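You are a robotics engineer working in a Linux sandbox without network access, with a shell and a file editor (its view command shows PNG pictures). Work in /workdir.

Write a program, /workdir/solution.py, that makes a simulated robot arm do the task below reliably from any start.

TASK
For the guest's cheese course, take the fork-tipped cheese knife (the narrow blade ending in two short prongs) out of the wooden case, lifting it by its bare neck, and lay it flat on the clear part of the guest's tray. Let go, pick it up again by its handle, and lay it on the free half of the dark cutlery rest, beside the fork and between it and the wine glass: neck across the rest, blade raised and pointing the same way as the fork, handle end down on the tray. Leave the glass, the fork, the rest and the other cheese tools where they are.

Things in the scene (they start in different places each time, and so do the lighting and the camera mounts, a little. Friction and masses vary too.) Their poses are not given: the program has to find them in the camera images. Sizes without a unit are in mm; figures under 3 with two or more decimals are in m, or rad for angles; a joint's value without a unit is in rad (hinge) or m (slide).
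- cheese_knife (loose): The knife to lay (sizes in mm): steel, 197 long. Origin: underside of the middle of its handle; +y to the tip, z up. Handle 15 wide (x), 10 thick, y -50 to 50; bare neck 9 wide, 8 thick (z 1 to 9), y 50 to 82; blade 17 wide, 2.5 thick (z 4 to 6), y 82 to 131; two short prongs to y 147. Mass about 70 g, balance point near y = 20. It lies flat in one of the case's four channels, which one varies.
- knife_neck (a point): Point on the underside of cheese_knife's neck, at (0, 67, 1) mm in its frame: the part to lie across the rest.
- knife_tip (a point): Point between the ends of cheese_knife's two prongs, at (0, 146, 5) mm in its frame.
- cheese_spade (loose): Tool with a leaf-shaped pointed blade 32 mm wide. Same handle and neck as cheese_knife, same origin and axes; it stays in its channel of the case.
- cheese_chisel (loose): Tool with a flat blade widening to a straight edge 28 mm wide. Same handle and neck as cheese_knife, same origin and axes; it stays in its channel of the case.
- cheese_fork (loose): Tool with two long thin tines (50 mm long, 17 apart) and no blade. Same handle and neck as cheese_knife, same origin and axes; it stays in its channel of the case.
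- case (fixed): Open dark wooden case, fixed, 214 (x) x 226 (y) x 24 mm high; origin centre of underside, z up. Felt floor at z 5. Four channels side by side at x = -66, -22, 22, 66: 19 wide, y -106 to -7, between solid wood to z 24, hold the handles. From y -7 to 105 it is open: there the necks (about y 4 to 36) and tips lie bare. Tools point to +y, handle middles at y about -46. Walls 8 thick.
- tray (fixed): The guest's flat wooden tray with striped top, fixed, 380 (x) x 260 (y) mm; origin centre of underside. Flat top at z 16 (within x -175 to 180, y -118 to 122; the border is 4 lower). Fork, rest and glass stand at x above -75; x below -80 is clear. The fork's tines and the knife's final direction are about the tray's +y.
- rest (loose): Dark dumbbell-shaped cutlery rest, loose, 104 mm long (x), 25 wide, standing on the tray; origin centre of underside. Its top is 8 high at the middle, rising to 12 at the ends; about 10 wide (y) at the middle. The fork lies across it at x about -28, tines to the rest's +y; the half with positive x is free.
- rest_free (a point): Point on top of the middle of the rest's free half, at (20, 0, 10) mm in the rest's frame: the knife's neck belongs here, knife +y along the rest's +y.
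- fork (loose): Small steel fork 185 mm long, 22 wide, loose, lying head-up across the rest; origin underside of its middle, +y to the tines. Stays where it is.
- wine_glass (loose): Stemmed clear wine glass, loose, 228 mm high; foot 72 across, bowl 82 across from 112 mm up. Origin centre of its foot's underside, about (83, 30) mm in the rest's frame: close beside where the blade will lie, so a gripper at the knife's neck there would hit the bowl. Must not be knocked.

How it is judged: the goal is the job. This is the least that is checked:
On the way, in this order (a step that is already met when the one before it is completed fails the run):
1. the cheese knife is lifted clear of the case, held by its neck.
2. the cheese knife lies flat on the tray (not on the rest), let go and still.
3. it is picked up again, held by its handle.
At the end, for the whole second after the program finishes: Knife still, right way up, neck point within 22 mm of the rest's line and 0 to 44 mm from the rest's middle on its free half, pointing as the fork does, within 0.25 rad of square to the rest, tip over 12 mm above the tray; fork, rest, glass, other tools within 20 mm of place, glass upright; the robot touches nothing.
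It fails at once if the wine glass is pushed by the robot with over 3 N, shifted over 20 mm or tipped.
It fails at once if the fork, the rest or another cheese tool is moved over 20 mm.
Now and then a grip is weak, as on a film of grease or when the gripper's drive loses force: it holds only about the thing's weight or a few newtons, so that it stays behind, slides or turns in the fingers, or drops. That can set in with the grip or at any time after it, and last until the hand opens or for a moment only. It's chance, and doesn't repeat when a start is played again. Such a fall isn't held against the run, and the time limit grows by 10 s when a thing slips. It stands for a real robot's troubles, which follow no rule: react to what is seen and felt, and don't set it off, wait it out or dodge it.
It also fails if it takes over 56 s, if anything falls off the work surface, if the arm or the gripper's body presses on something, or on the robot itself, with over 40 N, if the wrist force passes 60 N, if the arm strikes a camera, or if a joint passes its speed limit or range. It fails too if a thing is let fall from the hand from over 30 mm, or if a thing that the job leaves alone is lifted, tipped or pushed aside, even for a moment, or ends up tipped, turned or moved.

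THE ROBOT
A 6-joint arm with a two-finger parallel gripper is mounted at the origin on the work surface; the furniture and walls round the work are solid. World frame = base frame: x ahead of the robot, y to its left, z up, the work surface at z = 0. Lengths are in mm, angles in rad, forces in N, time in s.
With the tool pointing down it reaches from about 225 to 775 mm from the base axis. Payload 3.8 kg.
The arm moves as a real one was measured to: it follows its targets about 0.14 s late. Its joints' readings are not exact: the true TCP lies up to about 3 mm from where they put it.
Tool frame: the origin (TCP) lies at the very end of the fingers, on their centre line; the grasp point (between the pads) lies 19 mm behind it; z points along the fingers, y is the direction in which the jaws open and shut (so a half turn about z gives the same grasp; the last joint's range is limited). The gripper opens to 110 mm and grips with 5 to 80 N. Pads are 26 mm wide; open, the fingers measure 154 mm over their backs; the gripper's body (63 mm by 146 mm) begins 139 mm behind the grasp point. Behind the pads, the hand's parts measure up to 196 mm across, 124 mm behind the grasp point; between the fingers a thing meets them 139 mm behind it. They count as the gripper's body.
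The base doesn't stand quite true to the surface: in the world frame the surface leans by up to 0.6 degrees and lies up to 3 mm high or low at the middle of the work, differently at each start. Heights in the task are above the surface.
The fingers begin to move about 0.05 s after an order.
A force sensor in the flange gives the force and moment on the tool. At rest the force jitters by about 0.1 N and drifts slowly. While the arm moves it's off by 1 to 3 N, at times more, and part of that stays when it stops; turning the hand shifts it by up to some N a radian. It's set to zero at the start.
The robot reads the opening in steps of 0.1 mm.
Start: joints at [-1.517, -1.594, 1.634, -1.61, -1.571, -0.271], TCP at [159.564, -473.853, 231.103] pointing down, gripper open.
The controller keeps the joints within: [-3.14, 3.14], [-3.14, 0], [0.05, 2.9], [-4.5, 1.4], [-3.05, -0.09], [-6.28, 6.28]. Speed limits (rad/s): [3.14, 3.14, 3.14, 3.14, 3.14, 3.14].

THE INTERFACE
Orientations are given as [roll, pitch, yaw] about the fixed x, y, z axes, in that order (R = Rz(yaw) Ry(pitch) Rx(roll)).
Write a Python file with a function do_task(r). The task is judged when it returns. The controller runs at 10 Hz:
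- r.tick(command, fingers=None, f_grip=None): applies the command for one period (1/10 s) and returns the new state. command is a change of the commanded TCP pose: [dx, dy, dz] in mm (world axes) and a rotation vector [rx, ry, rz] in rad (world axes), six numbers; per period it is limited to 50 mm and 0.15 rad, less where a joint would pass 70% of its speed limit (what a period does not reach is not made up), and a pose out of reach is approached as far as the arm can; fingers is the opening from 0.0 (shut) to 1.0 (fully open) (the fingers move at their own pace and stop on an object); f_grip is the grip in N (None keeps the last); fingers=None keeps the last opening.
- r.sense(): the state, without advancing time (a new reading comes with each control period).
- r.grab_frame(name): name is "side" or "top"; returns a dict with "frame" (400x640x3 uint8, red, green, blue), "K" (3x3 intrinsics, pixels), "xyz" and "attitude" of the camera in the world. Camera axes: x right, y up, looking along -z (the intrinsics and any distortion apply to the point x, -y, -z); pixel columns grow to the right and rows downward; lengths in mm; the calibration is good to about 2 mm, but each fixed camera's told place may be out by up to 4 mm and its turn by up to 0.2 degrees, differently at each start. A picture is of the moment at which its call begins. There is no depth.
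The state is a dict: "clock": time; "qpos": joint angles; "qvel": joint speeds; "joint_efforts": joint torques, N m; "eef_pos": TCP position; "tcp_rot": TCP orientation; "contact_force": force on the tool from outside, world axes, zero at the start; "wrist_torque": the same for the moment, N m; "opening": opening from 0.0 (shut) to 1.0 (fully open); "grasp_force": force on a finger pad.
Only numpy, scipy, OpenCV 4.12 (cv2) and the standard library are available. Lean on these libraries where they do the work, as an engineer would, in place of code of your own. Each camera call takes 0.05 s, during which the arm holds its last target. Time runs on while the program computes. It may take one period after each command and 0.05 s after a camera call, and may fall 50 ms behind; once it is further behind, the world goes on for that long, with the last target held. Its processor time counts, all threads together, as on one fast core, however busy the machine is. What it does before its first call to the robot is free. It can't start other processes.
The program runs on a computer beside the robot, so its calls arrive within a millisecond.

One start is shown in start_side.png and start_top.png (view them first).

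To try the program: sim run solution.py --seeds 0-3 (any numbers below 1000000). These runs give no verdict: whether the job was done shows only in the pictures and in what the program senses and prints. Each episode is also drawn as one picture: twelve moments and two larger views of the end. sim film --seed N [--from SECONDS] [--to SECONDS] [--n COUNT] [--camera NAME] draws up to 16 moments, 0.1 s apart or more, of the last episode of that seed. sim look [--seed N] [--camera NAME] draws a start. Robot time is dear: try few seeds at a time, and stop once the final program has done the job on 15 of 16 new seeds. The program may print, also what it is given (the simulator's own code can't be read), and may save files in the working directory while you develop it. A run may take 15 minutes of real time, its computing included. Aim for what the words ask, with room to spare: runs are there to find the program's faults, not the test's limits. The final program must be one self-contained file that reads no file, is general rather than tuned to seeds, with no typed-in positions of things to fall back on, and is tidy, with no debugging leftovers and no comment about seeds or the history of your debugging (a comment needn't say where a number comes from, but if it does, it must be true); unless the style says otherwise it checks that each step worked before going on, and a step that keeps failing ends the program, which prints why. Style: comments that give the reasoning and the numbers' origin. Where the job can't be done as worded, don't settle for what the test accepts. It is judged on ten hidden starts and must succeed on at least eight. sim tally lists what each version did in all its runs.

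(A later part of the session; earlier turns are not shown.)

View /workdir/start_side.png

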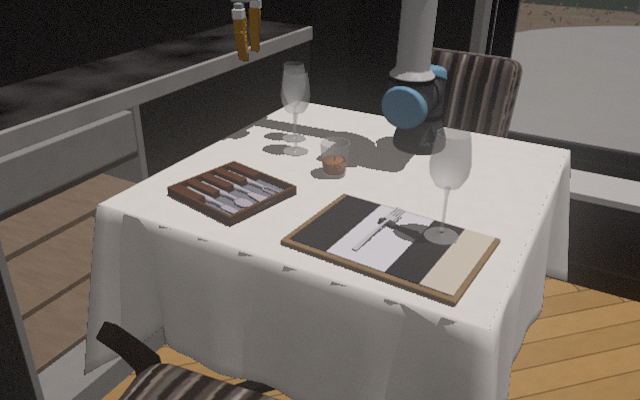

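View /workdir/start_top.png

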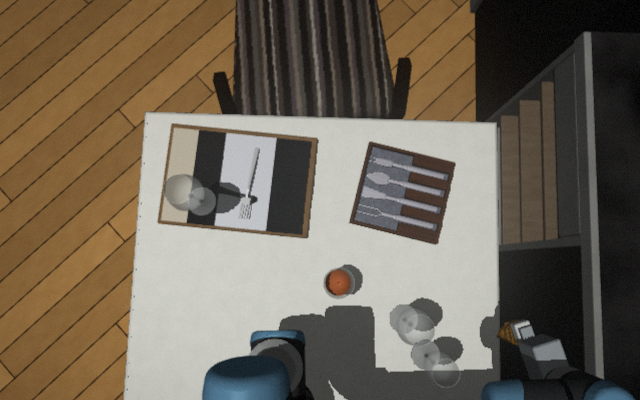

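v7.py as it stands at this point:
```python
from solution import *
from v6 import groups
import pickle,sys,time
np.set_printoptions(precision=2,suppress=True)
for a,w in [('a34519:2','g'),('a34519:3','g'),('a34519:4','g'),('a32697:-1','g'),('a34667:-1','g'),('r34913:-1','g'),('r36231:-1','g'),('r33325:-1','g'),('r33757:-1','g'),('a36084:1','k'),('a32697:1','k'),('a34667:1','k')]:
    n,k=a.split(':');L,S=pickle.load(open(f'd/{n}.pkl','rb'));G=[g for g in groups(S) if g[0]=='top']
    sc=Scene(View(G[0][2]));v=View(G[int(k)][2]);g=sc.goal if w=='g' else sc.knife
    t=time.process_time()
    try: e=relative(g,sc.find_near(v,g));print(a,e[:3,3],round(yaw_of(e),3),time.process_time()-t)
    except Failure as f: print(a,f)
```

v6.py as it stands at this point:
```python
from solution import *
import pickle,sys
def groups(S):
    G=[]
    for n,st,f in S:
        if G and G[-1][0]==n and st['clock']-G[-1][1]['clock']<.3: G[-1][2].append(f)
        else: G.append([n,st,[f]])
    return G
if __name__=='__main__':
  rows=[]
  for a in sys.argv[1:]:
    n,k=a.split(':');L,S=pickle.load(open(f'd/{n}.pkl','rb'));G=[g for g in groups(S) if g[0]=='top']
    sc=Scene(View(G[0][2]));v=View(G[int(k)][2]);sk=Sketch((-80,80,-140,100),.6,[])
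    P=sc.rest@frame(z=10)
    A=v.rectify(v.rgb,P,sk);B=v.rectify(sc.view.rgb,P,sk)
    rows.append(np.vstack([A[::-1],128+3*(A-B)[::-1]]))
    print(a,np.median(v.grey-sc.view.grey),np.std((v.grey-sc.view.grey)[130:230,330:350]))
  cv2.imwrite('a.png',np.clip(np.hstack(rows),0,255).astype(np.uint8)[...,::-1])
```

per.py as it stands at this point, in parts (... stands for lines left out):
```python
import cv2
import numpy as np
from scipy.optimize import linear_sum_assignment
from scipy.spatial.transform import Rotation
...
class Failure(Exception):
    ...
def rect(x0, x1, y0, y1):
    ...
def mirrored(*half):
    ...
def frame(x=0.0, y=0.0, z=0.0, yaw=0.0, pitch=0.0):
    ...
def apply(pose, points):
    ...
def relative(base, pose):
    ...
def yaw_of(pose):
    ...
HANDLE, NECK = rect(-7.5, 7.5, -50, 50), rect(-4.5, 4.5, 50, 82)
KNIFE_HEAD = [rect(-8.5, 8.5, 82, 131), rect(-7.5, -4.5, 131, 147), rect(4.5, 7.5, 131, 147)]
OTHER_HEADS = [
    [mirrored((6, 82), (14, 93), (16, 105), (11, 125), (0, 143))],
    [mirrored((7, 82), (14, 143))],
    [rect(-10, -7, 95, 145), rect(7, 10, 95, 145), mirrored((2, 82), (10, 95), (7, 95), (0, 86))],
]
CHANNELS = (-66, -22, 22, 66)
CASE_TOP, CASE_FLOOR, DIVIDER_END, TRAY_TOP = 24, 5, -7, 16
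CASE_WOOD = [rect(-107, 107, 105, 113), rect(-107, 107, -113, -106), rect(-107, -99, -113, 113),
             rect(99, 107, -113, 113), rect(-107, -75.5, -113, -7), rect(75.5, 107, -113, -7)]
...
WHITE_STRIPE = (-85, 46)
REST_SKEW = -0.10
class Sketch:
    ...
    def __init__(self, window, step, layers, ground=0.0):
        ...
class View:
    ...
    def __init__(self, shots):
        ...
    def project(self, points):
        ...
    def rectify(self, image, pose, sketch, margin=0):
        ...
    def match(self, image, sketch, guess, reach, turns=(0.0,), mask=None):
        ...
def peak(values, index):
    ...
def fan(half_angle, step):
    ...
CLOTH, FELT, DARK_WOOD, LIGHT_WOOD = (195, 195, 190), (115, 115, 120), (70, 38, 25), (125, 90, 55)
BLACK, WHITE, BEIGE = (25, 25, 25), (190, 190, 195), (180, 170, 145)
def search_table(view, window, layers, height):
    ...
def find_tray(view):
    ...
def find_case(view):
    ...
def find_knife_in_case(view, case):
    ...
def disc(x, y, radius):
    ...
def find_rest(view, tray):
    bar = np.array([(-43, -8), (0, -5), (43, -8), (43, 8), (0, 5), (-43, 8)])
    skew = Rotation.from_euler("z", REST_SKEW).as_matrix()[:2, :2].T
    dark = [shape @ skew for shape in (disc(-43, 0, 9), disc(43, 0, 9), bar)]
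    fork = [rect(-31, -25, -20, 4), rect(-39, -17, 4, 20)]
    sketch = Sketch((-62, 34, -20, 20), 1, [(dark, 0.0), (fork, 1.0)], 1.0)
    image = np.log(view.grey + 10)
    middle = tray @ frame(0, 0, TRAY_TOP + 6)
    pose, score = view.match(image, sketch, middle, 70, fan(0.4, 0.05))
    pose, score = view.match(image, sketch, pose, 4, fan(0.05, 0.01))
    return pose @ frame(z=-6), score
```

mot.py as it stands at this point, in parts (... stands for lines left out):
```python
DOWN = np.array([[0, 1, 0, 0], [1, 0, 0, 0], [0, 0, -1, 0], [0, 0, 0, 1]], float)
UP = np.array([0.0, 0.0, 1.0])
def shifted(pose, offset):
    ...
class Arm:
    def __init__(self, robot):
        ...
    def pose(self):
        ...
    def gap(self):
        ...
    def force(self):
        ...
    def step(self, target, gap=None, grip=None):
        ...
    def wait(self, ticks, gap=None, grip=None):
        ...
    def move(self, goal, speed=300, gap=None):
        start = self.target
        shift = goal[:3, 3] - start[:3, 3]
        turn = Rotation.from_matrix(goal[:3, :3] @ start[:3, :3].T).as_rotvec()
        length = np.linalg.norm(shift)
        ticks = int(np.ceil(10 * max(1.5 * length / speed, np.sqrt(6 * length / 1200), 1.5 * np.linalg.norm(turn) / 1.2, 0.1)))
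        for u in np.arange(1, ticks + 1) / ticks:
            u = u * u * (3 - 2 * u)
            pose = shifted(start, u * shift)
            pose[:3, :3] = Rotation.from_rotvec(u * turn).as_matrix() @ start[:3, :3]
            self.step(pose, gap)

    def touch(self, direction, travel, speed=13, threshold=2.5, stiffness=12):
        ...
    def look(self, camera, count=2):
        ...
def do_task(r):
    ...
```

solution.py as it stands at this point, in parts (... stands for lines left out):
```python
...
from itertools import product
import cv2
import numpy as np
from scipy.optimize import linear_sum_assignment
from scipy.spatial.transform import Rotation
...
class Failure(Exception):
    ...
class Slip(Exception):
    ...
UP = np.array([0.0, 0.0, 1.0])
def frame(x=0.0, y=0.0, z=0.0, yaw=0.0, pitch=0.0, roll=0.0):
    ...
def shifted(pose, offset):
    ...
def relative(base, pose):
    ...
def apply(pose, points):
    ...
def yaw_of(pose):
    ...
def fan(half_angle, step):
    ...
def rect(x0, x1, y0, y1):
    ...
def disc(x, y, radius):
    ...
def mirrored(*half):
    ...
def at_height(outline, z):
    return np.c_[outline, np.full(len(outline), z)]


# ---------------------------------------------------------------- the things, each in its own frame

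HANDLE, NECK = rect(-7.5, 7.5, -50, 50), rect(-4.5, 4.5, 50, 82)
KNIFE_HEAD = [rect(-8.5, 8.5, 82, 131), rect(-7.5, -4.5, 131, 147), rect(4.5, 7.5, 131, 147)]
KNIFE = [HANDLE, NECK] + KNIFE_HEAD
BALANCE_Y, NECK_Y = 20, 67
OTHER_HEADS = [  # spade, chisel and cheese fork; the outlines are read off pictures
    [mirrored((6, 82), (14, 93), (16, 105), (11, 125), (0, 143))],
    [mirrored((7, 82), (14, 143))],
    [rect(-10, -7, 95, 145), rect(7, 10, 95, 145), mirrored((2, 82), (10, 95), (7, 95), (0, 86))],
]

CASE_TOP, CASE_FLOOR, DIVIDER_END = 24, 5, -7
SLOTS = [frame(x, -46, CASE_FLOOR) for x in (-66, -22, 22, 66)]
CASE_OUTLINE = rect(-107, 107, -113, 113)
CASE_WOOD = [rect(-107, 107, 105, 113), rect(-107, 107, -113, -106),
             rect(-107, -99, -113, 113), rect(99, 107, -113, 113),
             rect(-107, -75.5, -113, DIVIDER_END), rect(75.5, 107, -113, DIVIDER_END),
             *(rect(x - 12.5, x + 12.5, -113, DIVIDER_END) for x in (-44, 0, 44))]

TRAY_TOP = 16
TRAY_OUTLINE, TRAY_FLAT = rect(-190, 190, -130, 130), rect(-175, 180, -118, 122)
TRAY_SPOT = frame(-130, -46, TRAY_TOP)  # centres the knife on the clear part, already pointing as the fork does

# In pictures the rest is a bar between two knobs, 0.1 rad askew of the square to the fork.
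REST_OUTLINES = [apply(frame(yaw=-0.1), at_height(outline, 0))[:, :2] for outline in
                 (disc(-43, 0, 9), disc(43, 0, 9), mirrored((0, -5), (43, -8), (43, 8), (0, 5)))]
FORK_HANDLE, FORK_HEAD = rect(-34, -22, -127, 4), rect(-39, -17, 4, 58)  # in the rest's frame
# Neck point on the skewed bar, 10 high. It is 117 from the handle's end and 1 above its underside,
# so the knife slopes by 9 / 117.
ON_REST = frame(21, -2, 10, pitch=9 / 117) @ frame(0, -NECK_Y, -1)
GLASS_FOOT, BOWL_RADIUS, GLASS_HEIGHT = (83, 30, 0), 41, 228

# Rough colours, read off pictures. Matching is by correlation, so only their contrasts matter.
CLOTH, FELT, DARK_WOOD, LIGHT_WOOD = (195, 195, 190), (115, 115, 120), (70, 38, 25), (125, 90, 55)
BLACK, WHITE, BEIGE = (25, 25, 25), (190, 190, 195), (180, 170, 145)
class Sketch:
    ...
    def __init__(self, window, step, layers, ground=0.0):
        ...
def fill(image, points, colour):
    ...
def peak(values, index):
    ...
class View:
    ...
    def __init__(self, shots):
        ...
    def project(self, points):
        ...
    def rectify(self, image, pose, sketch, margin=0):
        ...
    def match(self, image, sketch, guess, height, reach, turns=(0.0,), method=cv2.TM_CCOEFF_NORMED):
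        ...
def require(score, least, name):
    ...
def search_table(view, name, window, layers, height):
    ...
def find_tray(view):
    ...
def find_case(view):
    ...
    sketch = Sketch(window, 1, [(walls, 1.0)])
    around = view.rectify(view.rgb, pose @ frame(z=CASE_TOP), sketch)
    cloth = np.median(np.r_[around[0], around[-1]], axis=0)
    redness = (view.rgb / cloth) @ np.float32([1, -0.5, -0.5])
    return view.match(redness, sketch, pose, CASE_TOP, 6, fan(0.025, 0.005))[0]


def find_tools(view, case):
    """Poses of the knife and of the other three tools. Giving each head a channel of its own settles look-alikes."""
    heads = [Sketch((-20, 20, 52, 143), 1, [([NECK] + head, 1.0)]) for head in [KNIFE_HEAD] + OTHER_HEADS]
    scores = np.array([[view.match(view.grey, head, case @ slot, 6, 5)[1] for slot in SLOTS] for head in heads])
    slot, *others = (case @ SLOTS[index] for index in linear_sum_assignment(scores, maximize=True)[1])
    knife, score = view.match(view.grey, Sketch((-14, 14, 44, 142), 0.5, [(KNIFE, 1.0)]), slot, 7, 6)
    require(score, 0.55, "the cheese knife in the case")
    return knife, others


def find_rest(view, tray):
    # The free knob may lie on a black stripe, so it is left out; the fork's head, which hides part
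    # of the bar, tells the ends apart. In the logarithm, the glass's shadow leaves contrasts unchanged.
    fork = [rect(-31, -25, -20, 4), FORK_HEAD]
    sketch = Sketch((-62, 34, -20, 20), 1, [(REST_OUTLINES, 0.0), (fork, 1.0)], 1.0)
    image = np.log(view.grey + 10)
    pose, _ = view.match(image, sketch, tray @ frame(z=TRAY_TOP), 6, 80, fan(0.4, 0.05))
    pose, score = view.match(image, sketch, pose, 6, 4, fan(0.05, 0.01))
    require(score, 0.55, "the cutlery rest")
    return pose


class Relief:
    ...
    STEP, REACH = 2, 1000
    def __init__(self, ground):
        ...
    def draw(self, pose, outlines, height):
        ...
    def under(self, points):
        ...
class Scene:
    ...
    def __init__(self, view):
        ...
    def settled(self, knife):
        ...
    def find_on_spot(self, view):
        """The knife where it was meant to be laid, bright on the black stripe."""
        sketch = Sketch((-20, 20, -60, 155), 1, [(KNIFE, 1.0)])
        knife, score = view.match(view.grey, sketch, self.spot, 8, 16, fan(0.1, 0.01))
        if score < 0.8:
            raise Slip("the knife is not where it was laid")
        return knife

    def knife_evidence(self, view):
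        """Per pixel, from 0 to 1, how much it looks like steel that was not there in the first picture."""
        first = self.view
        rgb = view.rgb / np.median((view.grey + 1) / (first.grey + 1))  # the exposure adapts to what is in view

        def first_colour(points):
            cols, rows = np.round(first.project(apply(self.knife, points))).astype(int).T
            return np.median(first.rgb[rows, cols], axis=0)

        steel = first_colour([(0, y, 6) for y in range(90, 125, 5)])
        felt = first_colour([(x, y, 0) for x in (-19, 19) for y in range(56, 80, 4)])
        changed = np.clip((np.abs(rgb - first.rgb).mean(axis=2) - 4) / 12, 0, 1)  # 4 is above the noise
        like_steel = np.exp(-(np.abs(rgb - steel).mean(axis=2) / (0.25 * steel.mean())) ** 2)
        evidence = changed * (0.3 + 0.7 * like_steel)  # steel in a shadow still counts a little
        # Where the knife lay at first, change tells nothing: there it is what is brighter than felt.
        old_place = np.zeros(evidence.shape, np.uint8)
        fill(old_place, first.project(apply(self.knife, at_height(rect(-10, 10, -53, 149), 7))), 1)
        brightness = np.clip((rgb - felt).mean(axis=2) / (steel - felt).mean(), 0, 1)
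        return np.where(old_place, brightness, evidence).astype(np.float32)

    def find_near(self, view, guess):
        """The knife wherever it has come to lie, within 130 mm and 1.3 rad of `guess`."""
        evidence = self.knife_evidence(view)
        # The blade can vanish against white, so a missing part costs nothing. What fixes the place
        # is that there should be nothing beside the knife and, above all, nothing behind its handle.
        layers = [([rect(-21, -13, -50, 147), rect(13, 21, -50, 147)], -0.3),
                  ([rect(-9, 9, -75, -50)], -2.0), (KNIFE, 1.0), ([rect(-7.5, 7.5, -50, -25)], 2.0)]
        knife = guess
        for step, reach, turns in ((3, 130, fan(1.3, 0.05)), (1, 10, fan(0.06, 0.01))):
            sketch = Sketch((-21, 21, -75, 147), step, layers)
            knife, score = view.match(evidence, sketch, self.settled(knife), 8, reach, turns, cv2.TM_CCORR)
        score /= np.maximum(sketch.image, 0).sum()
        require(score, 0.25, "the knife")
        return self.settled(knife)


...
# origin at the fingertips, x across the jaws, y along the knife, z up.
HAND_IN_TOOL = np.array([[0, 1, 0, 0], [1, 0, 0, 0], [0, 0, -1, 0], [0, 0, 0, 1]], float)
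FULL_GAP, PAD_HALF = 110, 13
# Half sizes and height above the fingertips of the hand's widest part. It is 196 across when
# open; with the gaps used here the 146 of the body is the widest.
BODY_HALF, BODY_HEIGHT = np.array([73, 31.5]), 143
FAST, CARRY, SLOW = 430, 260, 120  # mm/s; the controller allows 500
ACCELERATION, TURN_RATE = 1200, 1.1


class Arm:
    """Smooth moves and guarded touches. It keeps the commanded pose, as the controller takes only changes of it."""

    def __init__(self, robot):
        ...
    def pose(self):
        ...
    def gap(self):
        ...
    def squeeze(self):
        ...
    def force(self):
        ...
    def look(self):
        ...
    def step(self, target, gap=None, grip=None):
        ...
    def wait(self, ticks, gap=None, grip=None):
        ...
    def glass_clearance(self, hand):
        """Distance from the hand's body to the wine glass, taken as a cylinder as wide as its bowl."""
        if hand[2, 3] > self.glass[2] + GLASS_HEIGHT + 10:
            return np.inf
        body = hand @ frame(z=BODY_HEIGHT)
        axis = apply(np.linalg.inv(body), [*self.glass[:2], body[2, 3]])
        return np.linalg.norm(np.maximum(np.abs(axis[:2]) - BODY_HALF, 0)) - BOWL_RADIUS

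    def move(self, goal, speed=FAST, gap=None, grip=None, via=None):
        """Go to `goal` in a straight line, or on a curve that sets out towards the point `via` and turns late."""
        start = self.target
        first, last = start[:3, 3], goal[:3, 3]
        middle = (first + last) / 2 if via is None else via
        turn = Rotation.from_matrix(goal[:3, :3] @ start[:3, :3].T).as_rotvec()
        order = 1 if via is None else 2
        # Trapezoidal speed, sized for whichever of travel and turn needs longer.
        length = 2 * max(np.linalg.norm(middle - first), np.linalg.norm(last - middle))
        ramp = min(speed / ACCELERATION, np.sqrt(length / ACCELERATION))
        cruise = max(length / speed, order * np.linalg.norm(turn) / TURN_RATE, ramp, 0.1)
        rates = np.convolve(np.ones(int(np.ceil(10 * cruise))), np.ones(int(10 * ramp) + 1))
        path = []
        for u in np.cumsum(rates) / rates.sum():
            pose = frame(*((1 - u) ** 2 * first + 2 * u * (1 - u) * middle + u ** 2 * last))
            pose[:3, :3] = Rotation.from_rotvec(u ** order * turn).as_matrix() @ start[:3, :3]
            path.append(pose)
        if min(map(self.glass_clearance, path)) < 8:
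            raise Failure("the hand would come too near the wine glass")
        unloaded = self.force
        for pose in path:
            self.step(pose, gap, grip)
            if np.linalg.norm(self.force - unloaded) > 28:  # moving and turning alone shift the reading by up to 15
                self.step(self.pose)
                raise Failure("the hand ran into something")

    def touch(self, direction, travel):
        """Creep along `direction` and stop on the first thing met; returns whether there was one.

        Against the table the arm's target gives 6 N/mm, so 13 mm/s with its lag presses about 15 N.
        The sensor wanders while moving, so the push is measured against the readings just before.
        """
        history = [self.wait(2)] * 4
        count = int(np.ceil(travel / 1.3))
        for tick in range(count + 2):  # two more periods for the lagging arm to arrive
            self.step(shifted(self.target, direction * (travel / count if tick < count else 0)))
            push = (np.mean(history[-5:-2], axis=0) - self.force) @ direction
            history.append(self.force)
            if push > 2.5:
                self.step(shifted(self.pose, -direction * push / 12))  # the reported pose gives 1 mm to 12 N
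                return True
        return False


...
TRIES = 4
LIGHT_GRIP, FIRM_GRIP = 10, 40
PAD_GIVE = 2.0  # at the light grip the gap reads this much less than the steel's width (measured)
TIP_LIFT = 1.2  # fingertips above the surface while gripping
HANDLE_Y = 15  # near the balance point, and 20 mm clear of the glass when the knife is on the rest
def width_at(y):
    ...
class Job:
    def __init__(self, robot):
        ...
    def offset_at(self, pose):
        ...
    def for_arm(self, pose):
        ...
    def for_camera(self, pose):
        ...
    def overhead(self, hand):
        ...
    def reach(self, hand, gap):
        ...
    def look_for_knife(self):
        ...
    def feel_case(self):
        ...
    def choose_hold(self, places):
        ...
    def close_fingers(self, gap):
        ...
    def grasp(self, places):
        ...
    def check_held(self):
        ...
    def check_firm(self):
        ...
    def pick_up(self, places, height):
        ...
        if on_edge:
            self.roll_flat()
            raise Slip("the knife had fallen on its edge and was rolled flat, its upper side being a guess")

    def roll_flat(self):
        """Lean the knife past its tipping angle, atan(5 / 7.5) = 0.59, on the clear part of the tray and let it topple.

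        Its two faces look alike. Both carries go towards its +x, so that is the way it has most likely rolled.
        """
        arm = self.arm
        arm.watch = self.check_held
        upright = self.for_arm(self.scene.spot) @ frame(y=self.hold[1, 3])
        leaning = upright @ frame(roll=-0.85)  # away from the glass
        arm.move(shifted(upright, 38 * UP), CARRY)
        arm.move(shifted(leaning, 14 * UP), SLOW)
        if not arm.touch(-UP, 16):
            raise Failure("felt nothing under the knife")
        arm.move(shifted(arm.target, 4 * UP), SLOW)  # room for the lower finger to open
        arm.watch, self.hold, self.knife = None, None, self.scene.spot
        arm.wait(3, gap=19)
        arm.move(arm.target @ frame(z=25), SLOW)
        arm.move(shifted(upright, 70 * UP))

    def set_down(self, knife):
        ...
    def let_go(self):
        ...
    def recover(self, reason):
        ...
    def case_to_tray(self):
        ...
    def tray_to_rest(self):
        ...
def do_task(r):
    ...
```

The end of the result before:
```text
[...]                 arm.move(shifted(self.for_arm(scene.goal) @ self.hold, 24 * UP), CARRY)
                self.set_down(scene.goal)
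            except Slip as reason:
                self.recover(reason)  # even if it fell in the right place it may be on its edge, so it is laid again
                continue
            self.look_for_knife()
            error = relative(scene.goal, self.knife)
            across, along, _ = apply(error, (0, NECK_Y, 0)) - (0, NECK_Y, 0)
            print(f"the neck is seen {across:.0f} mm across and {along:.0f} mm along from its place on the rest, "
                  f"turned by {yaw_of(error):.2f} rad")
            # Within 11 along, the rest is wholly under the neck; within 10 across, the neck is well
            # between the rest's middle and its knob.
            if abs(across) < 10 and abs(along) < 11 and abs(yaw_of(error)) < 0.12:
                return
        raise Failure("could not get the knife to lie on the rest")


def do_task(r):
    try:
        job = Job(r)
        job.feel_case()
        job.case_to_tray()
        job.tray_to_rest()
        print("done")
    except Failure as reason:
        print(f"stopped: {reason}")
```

```bash
cd /workdir; python3 - <<'E'
s=open('solution.py').read()
def rep(a,b):
    global s
    assert s.count(a)==1,a
    s=s.replace(a,b)
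rep("FORK_HANDLE, FORK_HEAD = rect(-34, -22, -127, 4), rect(-39, -17, 4, 58)  # in the rest's frame\n","")
rep("fork = [rect(-31, -25, -20, 4), FORK_HEAD]","fork = [rect(-31, -25, -20, 4), rect(-39, -17, 4, 20)]")
rep("speed=FAST, gap=None, grip=None, via=None","speed=FAST, gap=None, via=None")
rep("            self.step(pose, gap, grip)\n","            self.step(pose, gap)\n")
rep("# moving and turning alone shift the reading by up to 15","# well above what moving and turning alone make it read")
rep("Against the table the arm's target gives 6 N/mm, so 13 mm/s with its lag presses about 15 N.","Each mm commanded into the table adds 6 N (measured), so 13 mm/s with the arm's lag presses about 15 N.")
rep("Both carries go towards its +x, so that is the way it has most likely rolled.","It is carried towards its +x, so that is the way it has most likely rolled.")
rep("ACCELERATION, TURN_RATE = 1200, 1.1","ACCELERATION, TURN_RATE = 1200, 1.1  # mm/s^2, rad/s")
rep("  # well above what moving and turning alone make it read","  # well above the reading's drift in a move")
open('solution.py','w').write(s)
E
awk 'length>120{print FNR}' solution.py; sim run solution.py --seeds 100-107
```

```text
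seed 100: ran (36.41 s, 0.51 s of it while the program computed)
  peaks (forces smoothed over 0.04 s; joint_speed as a share of its limit): {'wrist_N': 15.86, 'joint_speed': 0.43}
  printed:
    the knife is slipping; finding it again
    the neck is seen -1 mm across and -1 mm along from its place on the rest, turned by 0.02 rad
    done
seed 101: ran (27.37 s, 0.52 s of it while the program computed)
  peaks (forces smoothed over 0.04 s; joint_speed as a share of its limit): {'wrist_N': 18.98, 'joint_speed': 0.36}
  printed:
    the neck is seen -2 mm across and -2 mm along from its place on the rest, turned by -0.01 rad
    done
seed 102: ran (28.34 s, 0.49 s of it while the program computed)
  peaks (forces smoothed over 0.04 s; joint_speed as a share of its limit): {'wrist_N': 16.57, 'joint_speed': 0.4}
  printed:
    the neck is seen -1 mm across and -2 mm along from its place on the rest, turned by 0.02 rad
    done
seed 103: ran (29.8 s, 0.55 s of it while the program computed)
  peaks (forces smoothed over 0.04 s; joint_speed as a share of its limit): {'wrist_N': 17.25, 'joint_speed': 0.33}
  printed:
    the grip is weak: taking it afresh
    the neck is seen -1 mm across and -2 mm along from its place on the rest, turned by 0.02 rad
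    done
seed 104: ran (27.67 s, 0.52 s of it while the program computed)
  peaks (forces smoothed over 0.04 s; joint_speed as a share of its limit): {'wrist_N': 15.17, 'joint_speed': 0.48}
  printed:
    the neck is seen -0 mm across and -2 mm along from its place on the rest, turned by 0.01 rad
    done
seed 105: ran (28.67 s, 0.52 s of it while the program computed)
  peaks (forces smoothed over 0.04 s; joint_speed as a share of its limit): {'wrist_N': 12.99, 'joint_speed': 0.37}
  printed:
    the grip is weak: taking it afresh
    the neck is seen 0 mm across and -3 mm along from its place on the rest, turned by 0.02 rad
    done
seed 106: ran (27.17 s, 0.53 s of it while the program computed)
  peaks (forces smoothed over 0.04 s; joint_speed as a share of its limit): {'wrist_N': 22.8, 'joint_speed': 0.35}
  printed:
    the neck is seen -3 mm across and -5 mm along from its place on the rest, turned by -0.03 rad
    done
seed 107: ran (27.16 s, 0.51 s of it while the program computed)
  peaks (forces smoothed over 0.04 s; joint_speed as a share of its limit): {'wrist_N': 17.05, 'joint_speed': 0.34}
  printed:
    the neck is seen -3 mm across and -2 mm along from its place on the rest, turned by 0.04 rad
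    done
seed 100 drawn, picture: /workdir/pics/film_41_100.png
seed 101 drawn, picture: /workdir/pics/film_41_101.png
seed 102 drawn, picture: /workdir/pics/film_41_102.png
seed 103 drawn, picture: /workdir/pics/film_41_103.png
seed 104 drawn, picture: /workdir/pics/film_41_104.png
seed 105 drawn, picture: /workdir/pics/film_41_105.png
seed 106 drawn, picture: /workdir/pics/film_41_106.png
seed 107 drawn, picture: /workdir/pics/film_41_107.png
8 run
```

```bash
cd /workdir; sim tally | tail -2; cat > ends.py <<'E'
import cv2,numpy as np,sys,glob
o=[]
for s in range(int(sys.argv[1]),int(sys.argv[1])+8):
    im=cv2.imread(sorted(glob.glob(f'pics/film_*_{s}.png'))[-1])
    a=cv2.resize(im[800:990,100:500],None,fx=1.5,fy=1.5,interpolation=cv2.INTER_CUBIC)
    b=cv2.resize(im[880:1020,930:1110],(366,285),interpolation=cv2.INTER_CUBIC)
    o.append(np.hstack([a,b]))
cv2.imwrite('a.png',np.vstack([np.hstack(o[i:i+2]) for i in range(0,8,2)]))
E
python3 ends.py 100; sim film --seed 100 --from 8.5 --to 14.5 --n 12
```

View /workdir/a.png

View /workdir/pics/film_41_100.png

```text
version 8, dev.py: 4 runs, on seeds 4-7; peak wrist force 21 N, highest fall 8 mm, largest shift of a thing to be left alone 0 mm
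version 9, solution.py as it stands: 8 runs, on seeds 100-107; peak wrist force 23 N, highest fall 0 mm, largest shift of a thing to be left alone 0 mm
picture: /workdir/pics/part_2_100.png
```

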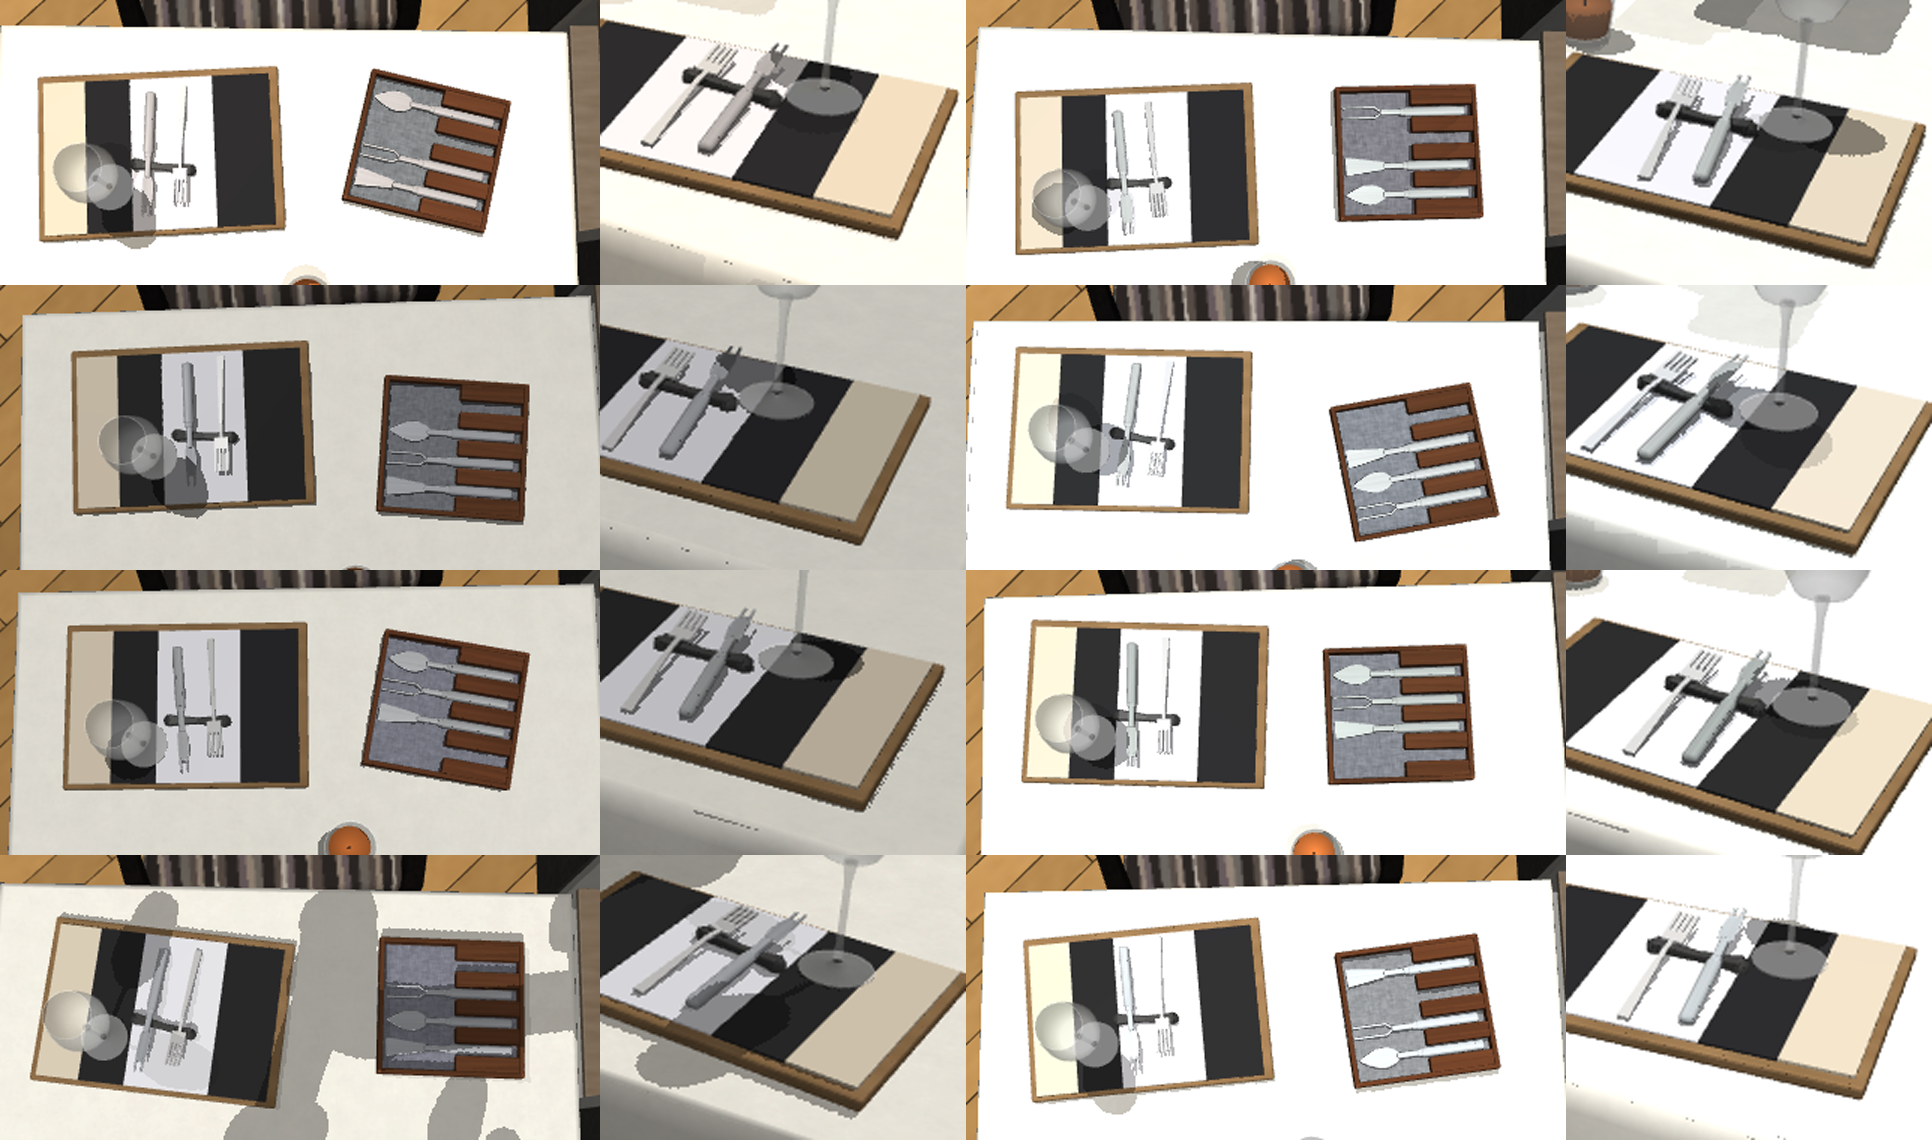

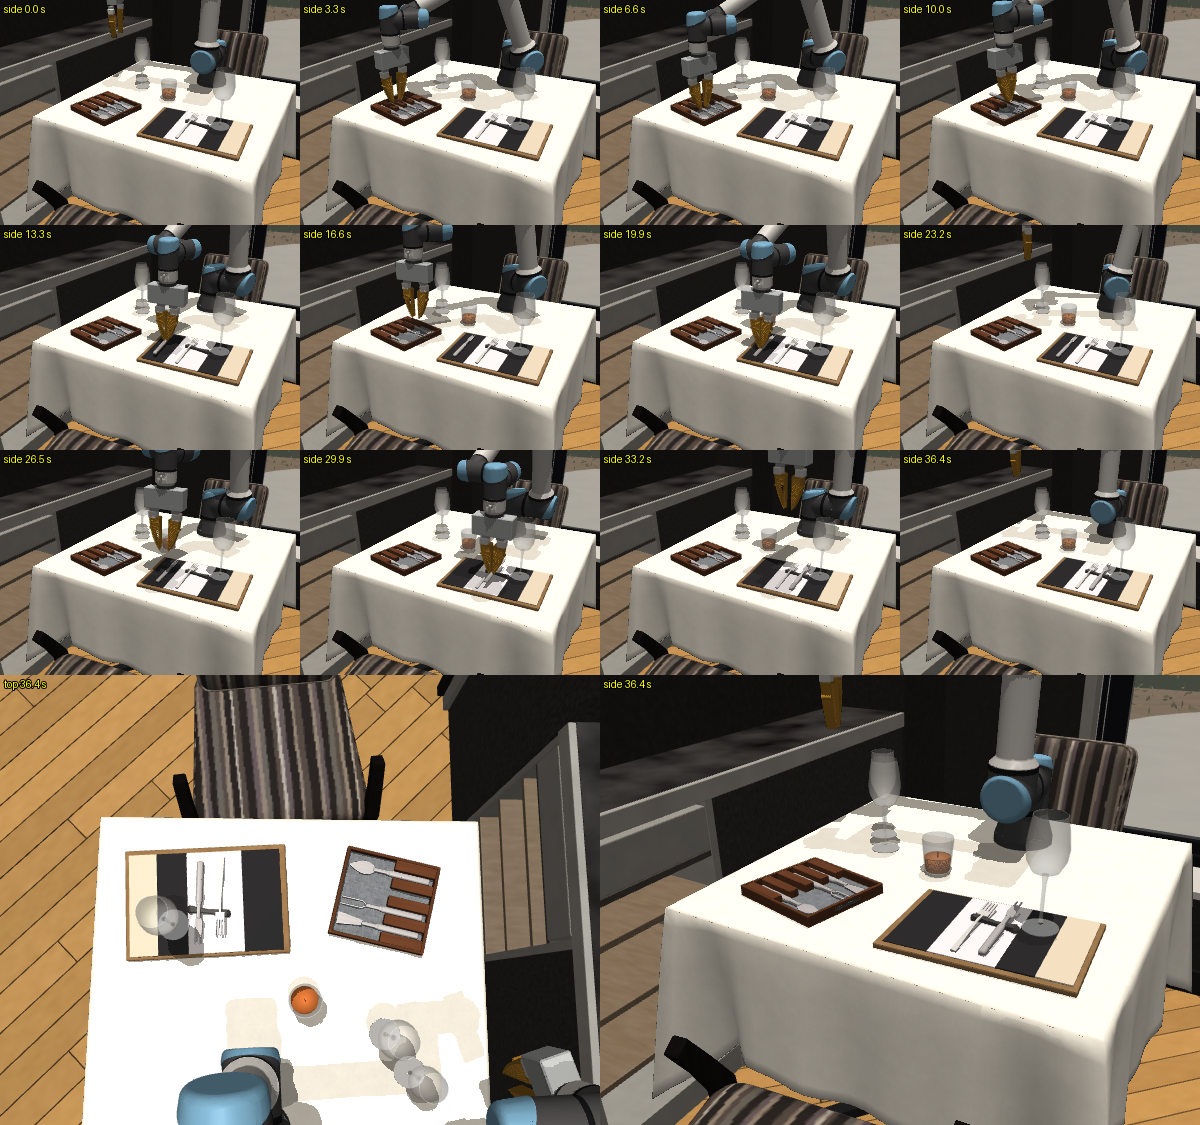

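```bash
cd /workdir; cat > sh.py <<'E'
import importlib,sys,pickle,copy
S=importlib.import_module(sys.argv[1]); globals().update({k:v for k,v in vars(S).items() if k[0]!='_'})
from multiprocessing import Pool
def one(a):
    i,k=a; rng=np.random.default_rng(i*100+k)
    d=pickle.load(open(f'd/s{i}.pkl','rb'));v=View(d['top'][:3]);s0=Scene(v)
    m=np.zeros((400,640),np.float32)
    for P in (s0.knife@frame(y=100),s0.rest):
        c=v.project(P[:3,3])+rng.normal(0,14,2)
        cv2.ellipse(m,(tuple(c),(rng.uniform(20,70),rng.uniform(40,200)),rng.uniform(0,180)),1,-1)
    ratio=rng.uniform(.5,.8); m=cv2.GaussianBlur(m,(0,0),.7)
    w=copy.copy(v);w.rgb=v.rgb*(1-(1-ratio)*m)[...,None].astype(np.float32);w.grey=cv2.cvtColor(w.rgb,cv2.COLOR_RGB2GRAY)
    try: s=Scene(w)
    except Failure as f: return i,k,round(ratio,2),str(f)
    a=relative(s0.knife,s.knife);b=relative(s0.rest,s.rest);c=relative(s0.case,s.case);t=relative(s0.tray,s.tray)
    if np.abs(a[:2,3]).max()>2.5 or np.abs(b[:2,3]).max()>4 or abs(yaw_of(b))>.06 or np.abs(c[:2,3]).max()>1.5 or np.abs(t[:2,3]).max()>4:
        return i,k,round(ratio,2),'knife',a[:2,3].round(1),'rest',b[:2,3].round(1),round(yaw_of(b),2),c[:2,3].round(1),t[:2,3].round(1)
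if __name__=='__main__':
    R=[r for r in Pool(4).map(one,[(i,k) for i in range(8) for k in range(15)]) if r]
    for r in R: print(*r)
    print(len(R),'of 120')
E
python3 sh.py solution
```

```text
0 0 0.74 knife [-0.1  3.8] rest [ 0. -0.] -0.0 [-0. -0.] [-0.1  0. ]
0 3 0.62 knife [-0.1  3.8] rest [ 0.  -0.2] -0.01 [-0.1 -0. ] [-0.2  0.1]
0 5 0.7 knife [ 0.  -3.5] rest [ 0.3 -0. ] -0.0 [-0. -0.] [ 0. -0.]
0 6 0.52 cannot make out the cheese knife in the case (match 0.53)
0 8 0.57 knife [ 0.2 -8.3] rest [ 0.4 -0.1] 0.01 [ 0.  -0.1] [-0.1  0. ]
0 11 0.61 knife [0.6 3.8] rest [0.1 0.1] -0.01 [-0.  0.] [0.1 0.2]
0 12 0.5 cannot make out the cheese knife in the case (match 0.53)
1 2 0.53 cannot make out the cheese knife in the case (match 0.39)
1 4 0.52 cannot make out the cheese knife in the case (match 0.49)
1 6 0.69 knife [-0.   6.2] rest [ 0.3 -0. ] -0.0 [ 0. -0.] [-0.  0.]
1 7 0.57 knife [-0.9  5.6] rest [-0. -0.] -0.0 [-0.  0.] [0.1 0. ]
1 12 0.51 cannot make out the cheese knife in the case (match 0.45)
1 13 0.65 cannot make out the cheese knife in the case (match 0.45)
1 14 0.55 knife [-0.3  5.5] rest [ 0.1 -0. ] -0.01 [ 0. -0.] [-0.1  0. ]
2 1 0.65 knife [-0.4  6. ] rest [-0.  0.] -0.0 [ 0. -0.] [0. 0.]
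2 3 0.56 cannot make out the cheese knife in the case (match 0.42)
2 4 0.63 knife [-0.1  6. ] rest [ 0.3 -0. ] 0.0 [ 0. -0.] [-0.1 -0.1]
2 8 0.68 knife [-0.  6.] rest [-0.  0.] -0.0 [-0. -0.] [-0.2  0.1]
2 10 0.59 cannot make out the cheese knife in the case (match 0.46)
3 0 0.59 knife [-0.  -5.2] rest [ 0. -0.] 0.0 [-0. -0.] [0.2 0. ]
3 1 0.59 cannot make out the cheese knife in the case (match 0.48)
3 2 0.53 knife [-0.6 -4.3] rest [-0.1 -0. ] 0.0 [ 0.  -0.1] [0.4 0. ]
3 4 0.58 cannot make out the cheese knife in the case (match 0.43)
3 6 0.57 cannot make out the cheese knife in the case (match 0.49)
3 7 0.68 knife [-0.6 -4.3] rest [-0.  0.] 0.0 [ 0.1 -0. ] [-0.2  0.1]
3 8 0.73 knife [-0.6 -4.3] rest [ 0. -0.] 0.0 [ 0.1 -0. ] [-0. -0.]
3 9 0.59 knife [-0.6 -4.3] rest [ 0.2 -0.1] 0.0 [ 0.1 -0.1] [ 0.  -0.1]
3 10 0.58 knife [-0.6 -4.3] rest [-0.3  0.1] 0.0 [ 0.  -0.1] [0.3 0. ]
3 11 0.69 knife [-0.6 -4.3] rest [0.2 0. ] 0.0 [ 0.1 -0. ] [-0.1  0. ]
3 12 0.54 cannot make out the cheese knife in the case (match 0.53)
4 0 0.61 cannot make out the cheese knife in the case (match 0.43)
4 1 0.75 knife [-0.3 -3.8] rest [ 0.1 -0. ] -0.0 [ 0.1 -0. ] [-0.   0.1]
4 2 0.75 knife [-0.   5.8] rest [-0. -0.] -0.0 [ 0. -0.] [0. 0.]
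4 4 0.56 knife [0.6 5.8] rest [ 0.4 -0. ] -0.0 [ 0. -0.] [-0.1  0. ]
4 6 0.66 knife [ 0.1 -6.2] rest [-0.1  0. ] -0.0 [-0. -0.] [-0.1  0.4]
4 9 0.71 knife [-0.1 -4.6] rest [ 0.1 -0. ] -0.0 [ 0. -0.] [-0.2 -0.1]
4 12 0.72 knife [0.  4.1] rest [ 0.1 -0.1] -0.0 [ 0. -0.] [0.  0.1]
4 14 0.53 knife [0.6 5.8] rest [-0. -0.] -0.0 [ 0.  -0.1] [-0.2  0. ]
5 1 0.64 cannot make out the cheese knife in the case (match 0.52)
5 8 0.61 cannot make out the cheese knife in the case (match 0.50)
5 10 0.52 knife [-132.2    7.4] rest [ 0. -0.] -0.0 [ 0. -0.] [ 0.  -0.1]
6 3 0.66 knife [-0.1 -7.5] rest [0. 0.] 0.0 [ 0.  -0.1] [-0.1  0. ]
6 10 0.55 knife [0.1 4.6] rest [ 0. -0.] 0.0 [-0. -0.] [ 0.5 -0.1]
6 14 0.6 cannot make out the cheese knife in the case (match 0.51)
7 5 0.65 knife [ 0.1 -4.3] rest [ 0.1 -0.1] 0.0 [-0. -0.] [-0.1 -0. ]
7 9 0.55 cannot make out the cheese knife in the case (match 0.43)
7 10 0.5 knife [-0.3  5.6] rest [ 0.3 -0.5] 0.02 [ 0.2 -0.1] [-0.  0.]
7 13 0.73 knife [-0.2 -5.3] rest [-0.1 -0. ] 0.0 [-0. -0.] [-0. -0.]
7 14 0.76 knife [0.2 4.4] rest [0.2 0. ] -0.01 [ 0. -0.] [0.1 0.2]
49 of 120
```

```bash
cd /workdir; cat > var.py <<'E'
import sys
s=open('solution.py').read()
i=s.index("def find_tools");j=s.index("def find_rest")
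body={
'A':'''    level = np.log(view.grey + 5)
    image = np.minimum(cv2.morphologyEx(level, cv2.MORPH_TOPHAT, cv2.getStructuringElement(cv2.MORPH_ELLIPSE, (15, 15))), 0.4)
    def drawn(window, step, outlines):
        return Sketch(window, step, [(outlines, 1.0)])
''',
'B':'''    level = np.log(view.grey + 5)
    image = np.clip(level - cv2.GaussianBlur(level, (0, 0), 1.6), -.1, .1)
    def drawn(window, step, outlines):
        k = Sketch(window, step, [(outlines, 1.0)])
        k.image = cv2.GaussianBlur(k.image, (0, 0), 1.5/step) - cv2.GaussianBlur(k.image, (0, 0), 4.3/step)
        return k
''',
'C':'''    level = np.log(view.grey + 5)
    axes = view.project(apply(case, [(2.5, 0, 10), (0, 2.5, 10)])) - view.project(apply(case, (0, 0, 10)))
    image = np.float32(np.dstack(np.gradient(level)[::-1]) @ axes.T)
    image /= np.maximum(np.linalg.norm(image, axis=2, keepdims=True), 0.1)
    def drawn(window, step, outlines):
        k = Sketch(window, step, [(outlines, 1.0)])
        k.image = np.dstack(np.gradient(cv2.GaussianBlur(k.image, (0, 0), 2/step))[::-1])
        return k
'''}
for n,b in body.items():
    open(f'var{n}.py','w').write(s[:i]+"def find_tools(view, case):\n"+b+'''    heads = [drawn((-20, 20, 52, 143), 1, [NECK] + head) for head in [KNIFE_HEAD] + OTHER_HEADS]
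    scores = np.array([[view.match(image, head, case @ slot, 6, 5)[1] for slot in SLOTS] for head in heads])
    order = linear_sum_assignment(scores, maximize=True)[1]
    slot, *others = (case @ SLOTS[index] for index in order)
    knife, score = view.match(image, drawn((-14, 14, 44, 142), 0.5, KNIFE), slot, 7, 6)
    global LAST; LAST = score, scores[range(4), order].sum() - max(scores[range(4), p].sum() for p in __import__('itertools').permutations(range(4)) if p[0] != order[0])
    return knife, others


'''+s[j:])
E
python3 var.py; cat > sh2.py <<'E'
import importlib,pickle,copy,numpy as np,cv2,solution as S0
M={n:importlib.import_module('var'+n) for n in 'ABC'}
np.set_printoptions(precision=2,suppress=True)
res={n:[] for n in M};clean={n:[] for n in M}
for i in range(8):
    d=pickle.load(open(f'd/s{i}.pkl','rb'));v=S0.View(d['top'][:3]);s0=S0.Scene(v)
    for k in range(41):
        rng=np.random.default_rng(i*100+k);m=np.zeros((400,640),np.float32)
        c=v.project((s0.knife@S0.frame(y=100))[:3,3])+rng.normal(0,14,2)
        if k: cv2.ellipse(m,(tuple(c),(rng.uniform(20,70),rng.uniform(40,200)),rng.uniform(0,180)),1,-1)
        ratio=rng.uniform(.5,.8); m=cv2.GaussianBlur(m,(0,0),.7)
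        w=copy.copy(v);w.grey=v.grey*(1-(1-ratio)*m).astype(np.float32)
        for n,mod in M.items():
            kn,_=mod.find_tools(w,s0.case);e=S0.relative(s0.knife,kn)[:2,3]
            if k==0: k0=kn; clean[n].append([S0.relative(s0.case,kn)[1,3],*mod.LAST]); mod.k0=kn
            else: res[n].append([*S0.relative(mod.k0,kn)[:2,3],*mod.LAST])
for n in M:
    r=np.array(res[n]);print(n,'wrong',(abs(r[:,0])>10).sum(),'y>2.5',(abs(r[:,1])>2.5).sum(),'of',len(r),'score',np.percentile(r[:,2],[0,5,50]),'margin',np.percentile(r[:,3],[0,5,50]));print(np.array(clean[n]).T)
E
python3 sh2.py
```

```text
A wrong 0 y>2.5 53 of 320 score [0.29 0.63 0.79] margin [0.01 0.09 0.24]
[[-43.11 -46.28 -43.4  -41.89 -44.65 -47.08 -44.93 -45.03]
 [  0.88   0.8    0.86   0.82   0.83   0.77   0.83   0.79]
 [  0.24   0.27   0.23   0.25   0.31   0.22   0.3    0.28]]
B wrong 0 y>2.5 4 of 320 score [0.51 0.61 0.69] margin [0.27 0.35 0.44]
[[-43.84 -46.9  -45.32 -42.27 -45.56 -46.77 -43.62 -44.73]
 [  0.83   0.71   0.73   0.71   0.69   0.67   0.74   0.67]
 [  0.52   0.52   0.46   0.48   0.41   0.45   0.45   0.4 ]]
C wrong 0 y>2.5 9 of 320 score [0.46 0.64 0.71] margin [0.2  0.25 0.31]
[[-43.41 -46.69 -46.12 -42.39 -46.46 -46.96 -44.01 -45.23]
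 [  0.82   0.75   0.76   0.75   0.71   0.7    0.76   0.69]
 [  0.35   0.36   0.33   0.32   0.3    0.32   0.34   0.29]]
```

```bash
cd /workdir; python3 - <<'E'
s=open('solution.py').read()
def cut(a,b,new):
    global s
    i=s.index(a); j=s.index(b,i) if b else len(s)
    s=s[:i]+new+s[j:]
def rep(a,b):
    global s
    assert s.count(a)==1,a
    s=s.replace(a,b)
cut("def find_tools","def find_rest",'''def find_tools(view, case):
    """Poses of the knife and of the other three tools. Giving each head a channel of its own settles look-alikes."""
    # A shadow's edge can be stronger than steel against felt, so only fine detail is compared, and
    # its strength is capped. The sketches get the same filter: 1.6 pixels are about 4 mm on the table.
    detail = np.clip(view.log - cv2.GaussianBlur(view.log, (0, 0), 1.6), -0.1, 0.1)

    def detail_of(window, step, outlines):
        sketch = Sketch(window, step, [(outlines, 1.0)])
        sharp, soft = (cv2.GaussianBlur(sketch.image, (0, 0), blur / step) for blur in (1.5, 4.3))
        sketch.image = sharp - soft
        return sketch

    heads = [detail_of((-20, 20, 52, 143), 1, [NECK] + head) for head in [KNIFE_HEAD] + OTHER_HEADS]
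    scores = np.array([[view.match(detail, head, case @ slot, 6, 5)[1] for slot in SLOTS] for head in heads])
    slot, *others = (case @ SLOTS[index] for index in linear_sum_assignment(scores, maximize=True)[1])
    knife, score = view.match(detail, detail_of((-14, 14, 44, 142), 0.5, KNIFE), slot, 7, 6)
    require(score, 0.4, "the cheese knife in the case")
    return knife, others


''')
rep('''cv2.COLOR_RGB2GRAY)
''','''cv2.COLOR_RGB2GRAY)
        self.log = np.log(self.grey + 8)  # here a shadow leaves the contrasts within it nearly unchanged
''')
rep(''' In the logarithm, the glass's shadow leaves contrasts unchanged.''','')
rep('''    image = np.log(view.grey + 10)
    pose, _ = view.match(image,''','''    pose, _ = view.match(view.log,''')
rep("view.match(image, sketch, pose, 6, 4,","view.match(view.log, sketch, pose, 6, 4,")
rep("view.match(view.grey, sketch, self.spot","view.match(view.log, sketch, self.spot")
rep("if score < 0.8:","if score < 0.7:")
rep('''        like_steel = np.exp(-(np.abs(rgb - steel).mean(axis=2) / (0.25 * steel.mean())) ** 2)
''','''        # The blade may have lain in a shadow; in the light it is at least 0.65 as bright as the cloth.
        lit = steel * max(1.0, 0.65 * np.percentile(first.grey, 90) / steel.mean())
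        like_steel = np.exp(-(np.abs(rgb - lit).mean(axis=2) / (0.25 * lit.mean())) ** 2)
''')
rep('require(score, 0.25, "the knife")','require(score, 0.15, "the knife")')
open('solution.py','w').write(s)
E
python3 sh.py solution; python3 v7.py; cat > v9.py <<'E'
from solution import *
from v6 import groups
import pickle,glob
for f in sorted(glob.glob('d/[ade]3*.pkl')):
    L,S=pickle.load(open(f,'rb'));G=[g for g in groups(S) if g[0]=='top'];sc=Scene(View(G[0][2]));v0=sc.view
    uv=np.round(v0.project(apply(sc.knife,[(0,y,6) for y in range(90,125,5)]))).astype(int)
    sk=Sketch((-20,20,-60,155),1,[(KNIFE,1.)]);o=[]
    for g in G[1:]:
        v=View(g[2]);k,s=v.match(v.log,sk,sc.spot,8,16,fan(.1,.01));k2,_=v.match(v.grey,sk,sc.spot,8,16,fan(.1,.01))
        o.append((round(s,2),relative(k2,k)[:2,3].round(1).tolist() if s>.7 else ''))
    print(f,round(np.median(v0.grey[uv[:,1],uv[:,0]])/np.percentile(v0.grey,90),2),o)
E
python3 v9.py;  awk 'length>120{print FNR}' solution.py
```

```text
0 of 120
a34519:2 [ 0.98 -2.75  0.24] 0.03 0.048018504999999934
a34519:3 [  1.44 -21.64   0.11] 0.02 0.0464096140000001
a34519:4 [ 0.88 -7.96  0.59] 0.02 0.04546993099999996
a32697:-1 [ 0.93 -3.07  0.26] 0.02 0.04451133099999982
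a34667:-1 [ 1.99 -2.1   0.34] 0.02 0.044047211000000086
r34913:-1 [ 1.   -1.81  0.32] 0.01 0.04388355099999952
r36231:-1 [-1.53 -0.53  0.22] -0.01 0.04402633099999953
r33325:-1 [ 0.8  -2.05  0.18] 0.01 0.04339003999999935
r33757:-1 [ 1.45 -2.14  0.35] 0.02 0.04437507199999935
a36084:1 cannot make out the knife (match 0.02)
a32697:1 [0.42 3.81 0.  ] -0.04 0.04547364199999926
a34667:1 [1.3  1.98 0.  ] -0.02 0.0446282809999996
d/a32697.pkl 0.98 [(0.05, ''), (0.94, [0.1, -0.0]), (0.09, '')]
d/a34519.pkl 1.0 [(0.94, [0.1, -0.0]), (-0.01, ''), (0.0, ''), (-0.01, '')]
d/a34667.pkl 0.86 [(0.07, ''), (0.94, [0.0, -0.1]), (0.07, '')]
d/a36084.pkl 0.92 [(0.07, ''), (0.05, ''), (0.11, ''), (0.05, '')]
d/d32697.pkl 0.98 [(0.94, [0.1, -0.1]), (0.08, ''), (0.94, [0.1, -0.0]), (0.1, '')]
d/d33325.pkl 0.71 [(0.93, [0.1, -0.1]), (0.11, ''), (0.07, '')]
d/d34667.pkl 0.86 [(0.94, [0.1, -0.1]), (0.08, '')]
d/d36084.pkl 0.92 [(0.94, [0.0, -0.1]), (0.1, ''), (0.08, ''), (0.08, '')]
d/e32697.pkl 0.98 [(0.94, [0.1, -0.1]), (0.06, ''), (0.08, '')]
d/e34519.pkl 1.0 [(0.01, ''), (0.94, [0.1, -0.1]), (0.01, '')]
d/e34667.pkl 0.86 [(0.09, ''), (0.94, [0.1, 0.1]), (0.06, '')]
d/e36084.pkl 0.92 [(0.94, [0.1, -0.0]), (0.08, '')]
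```

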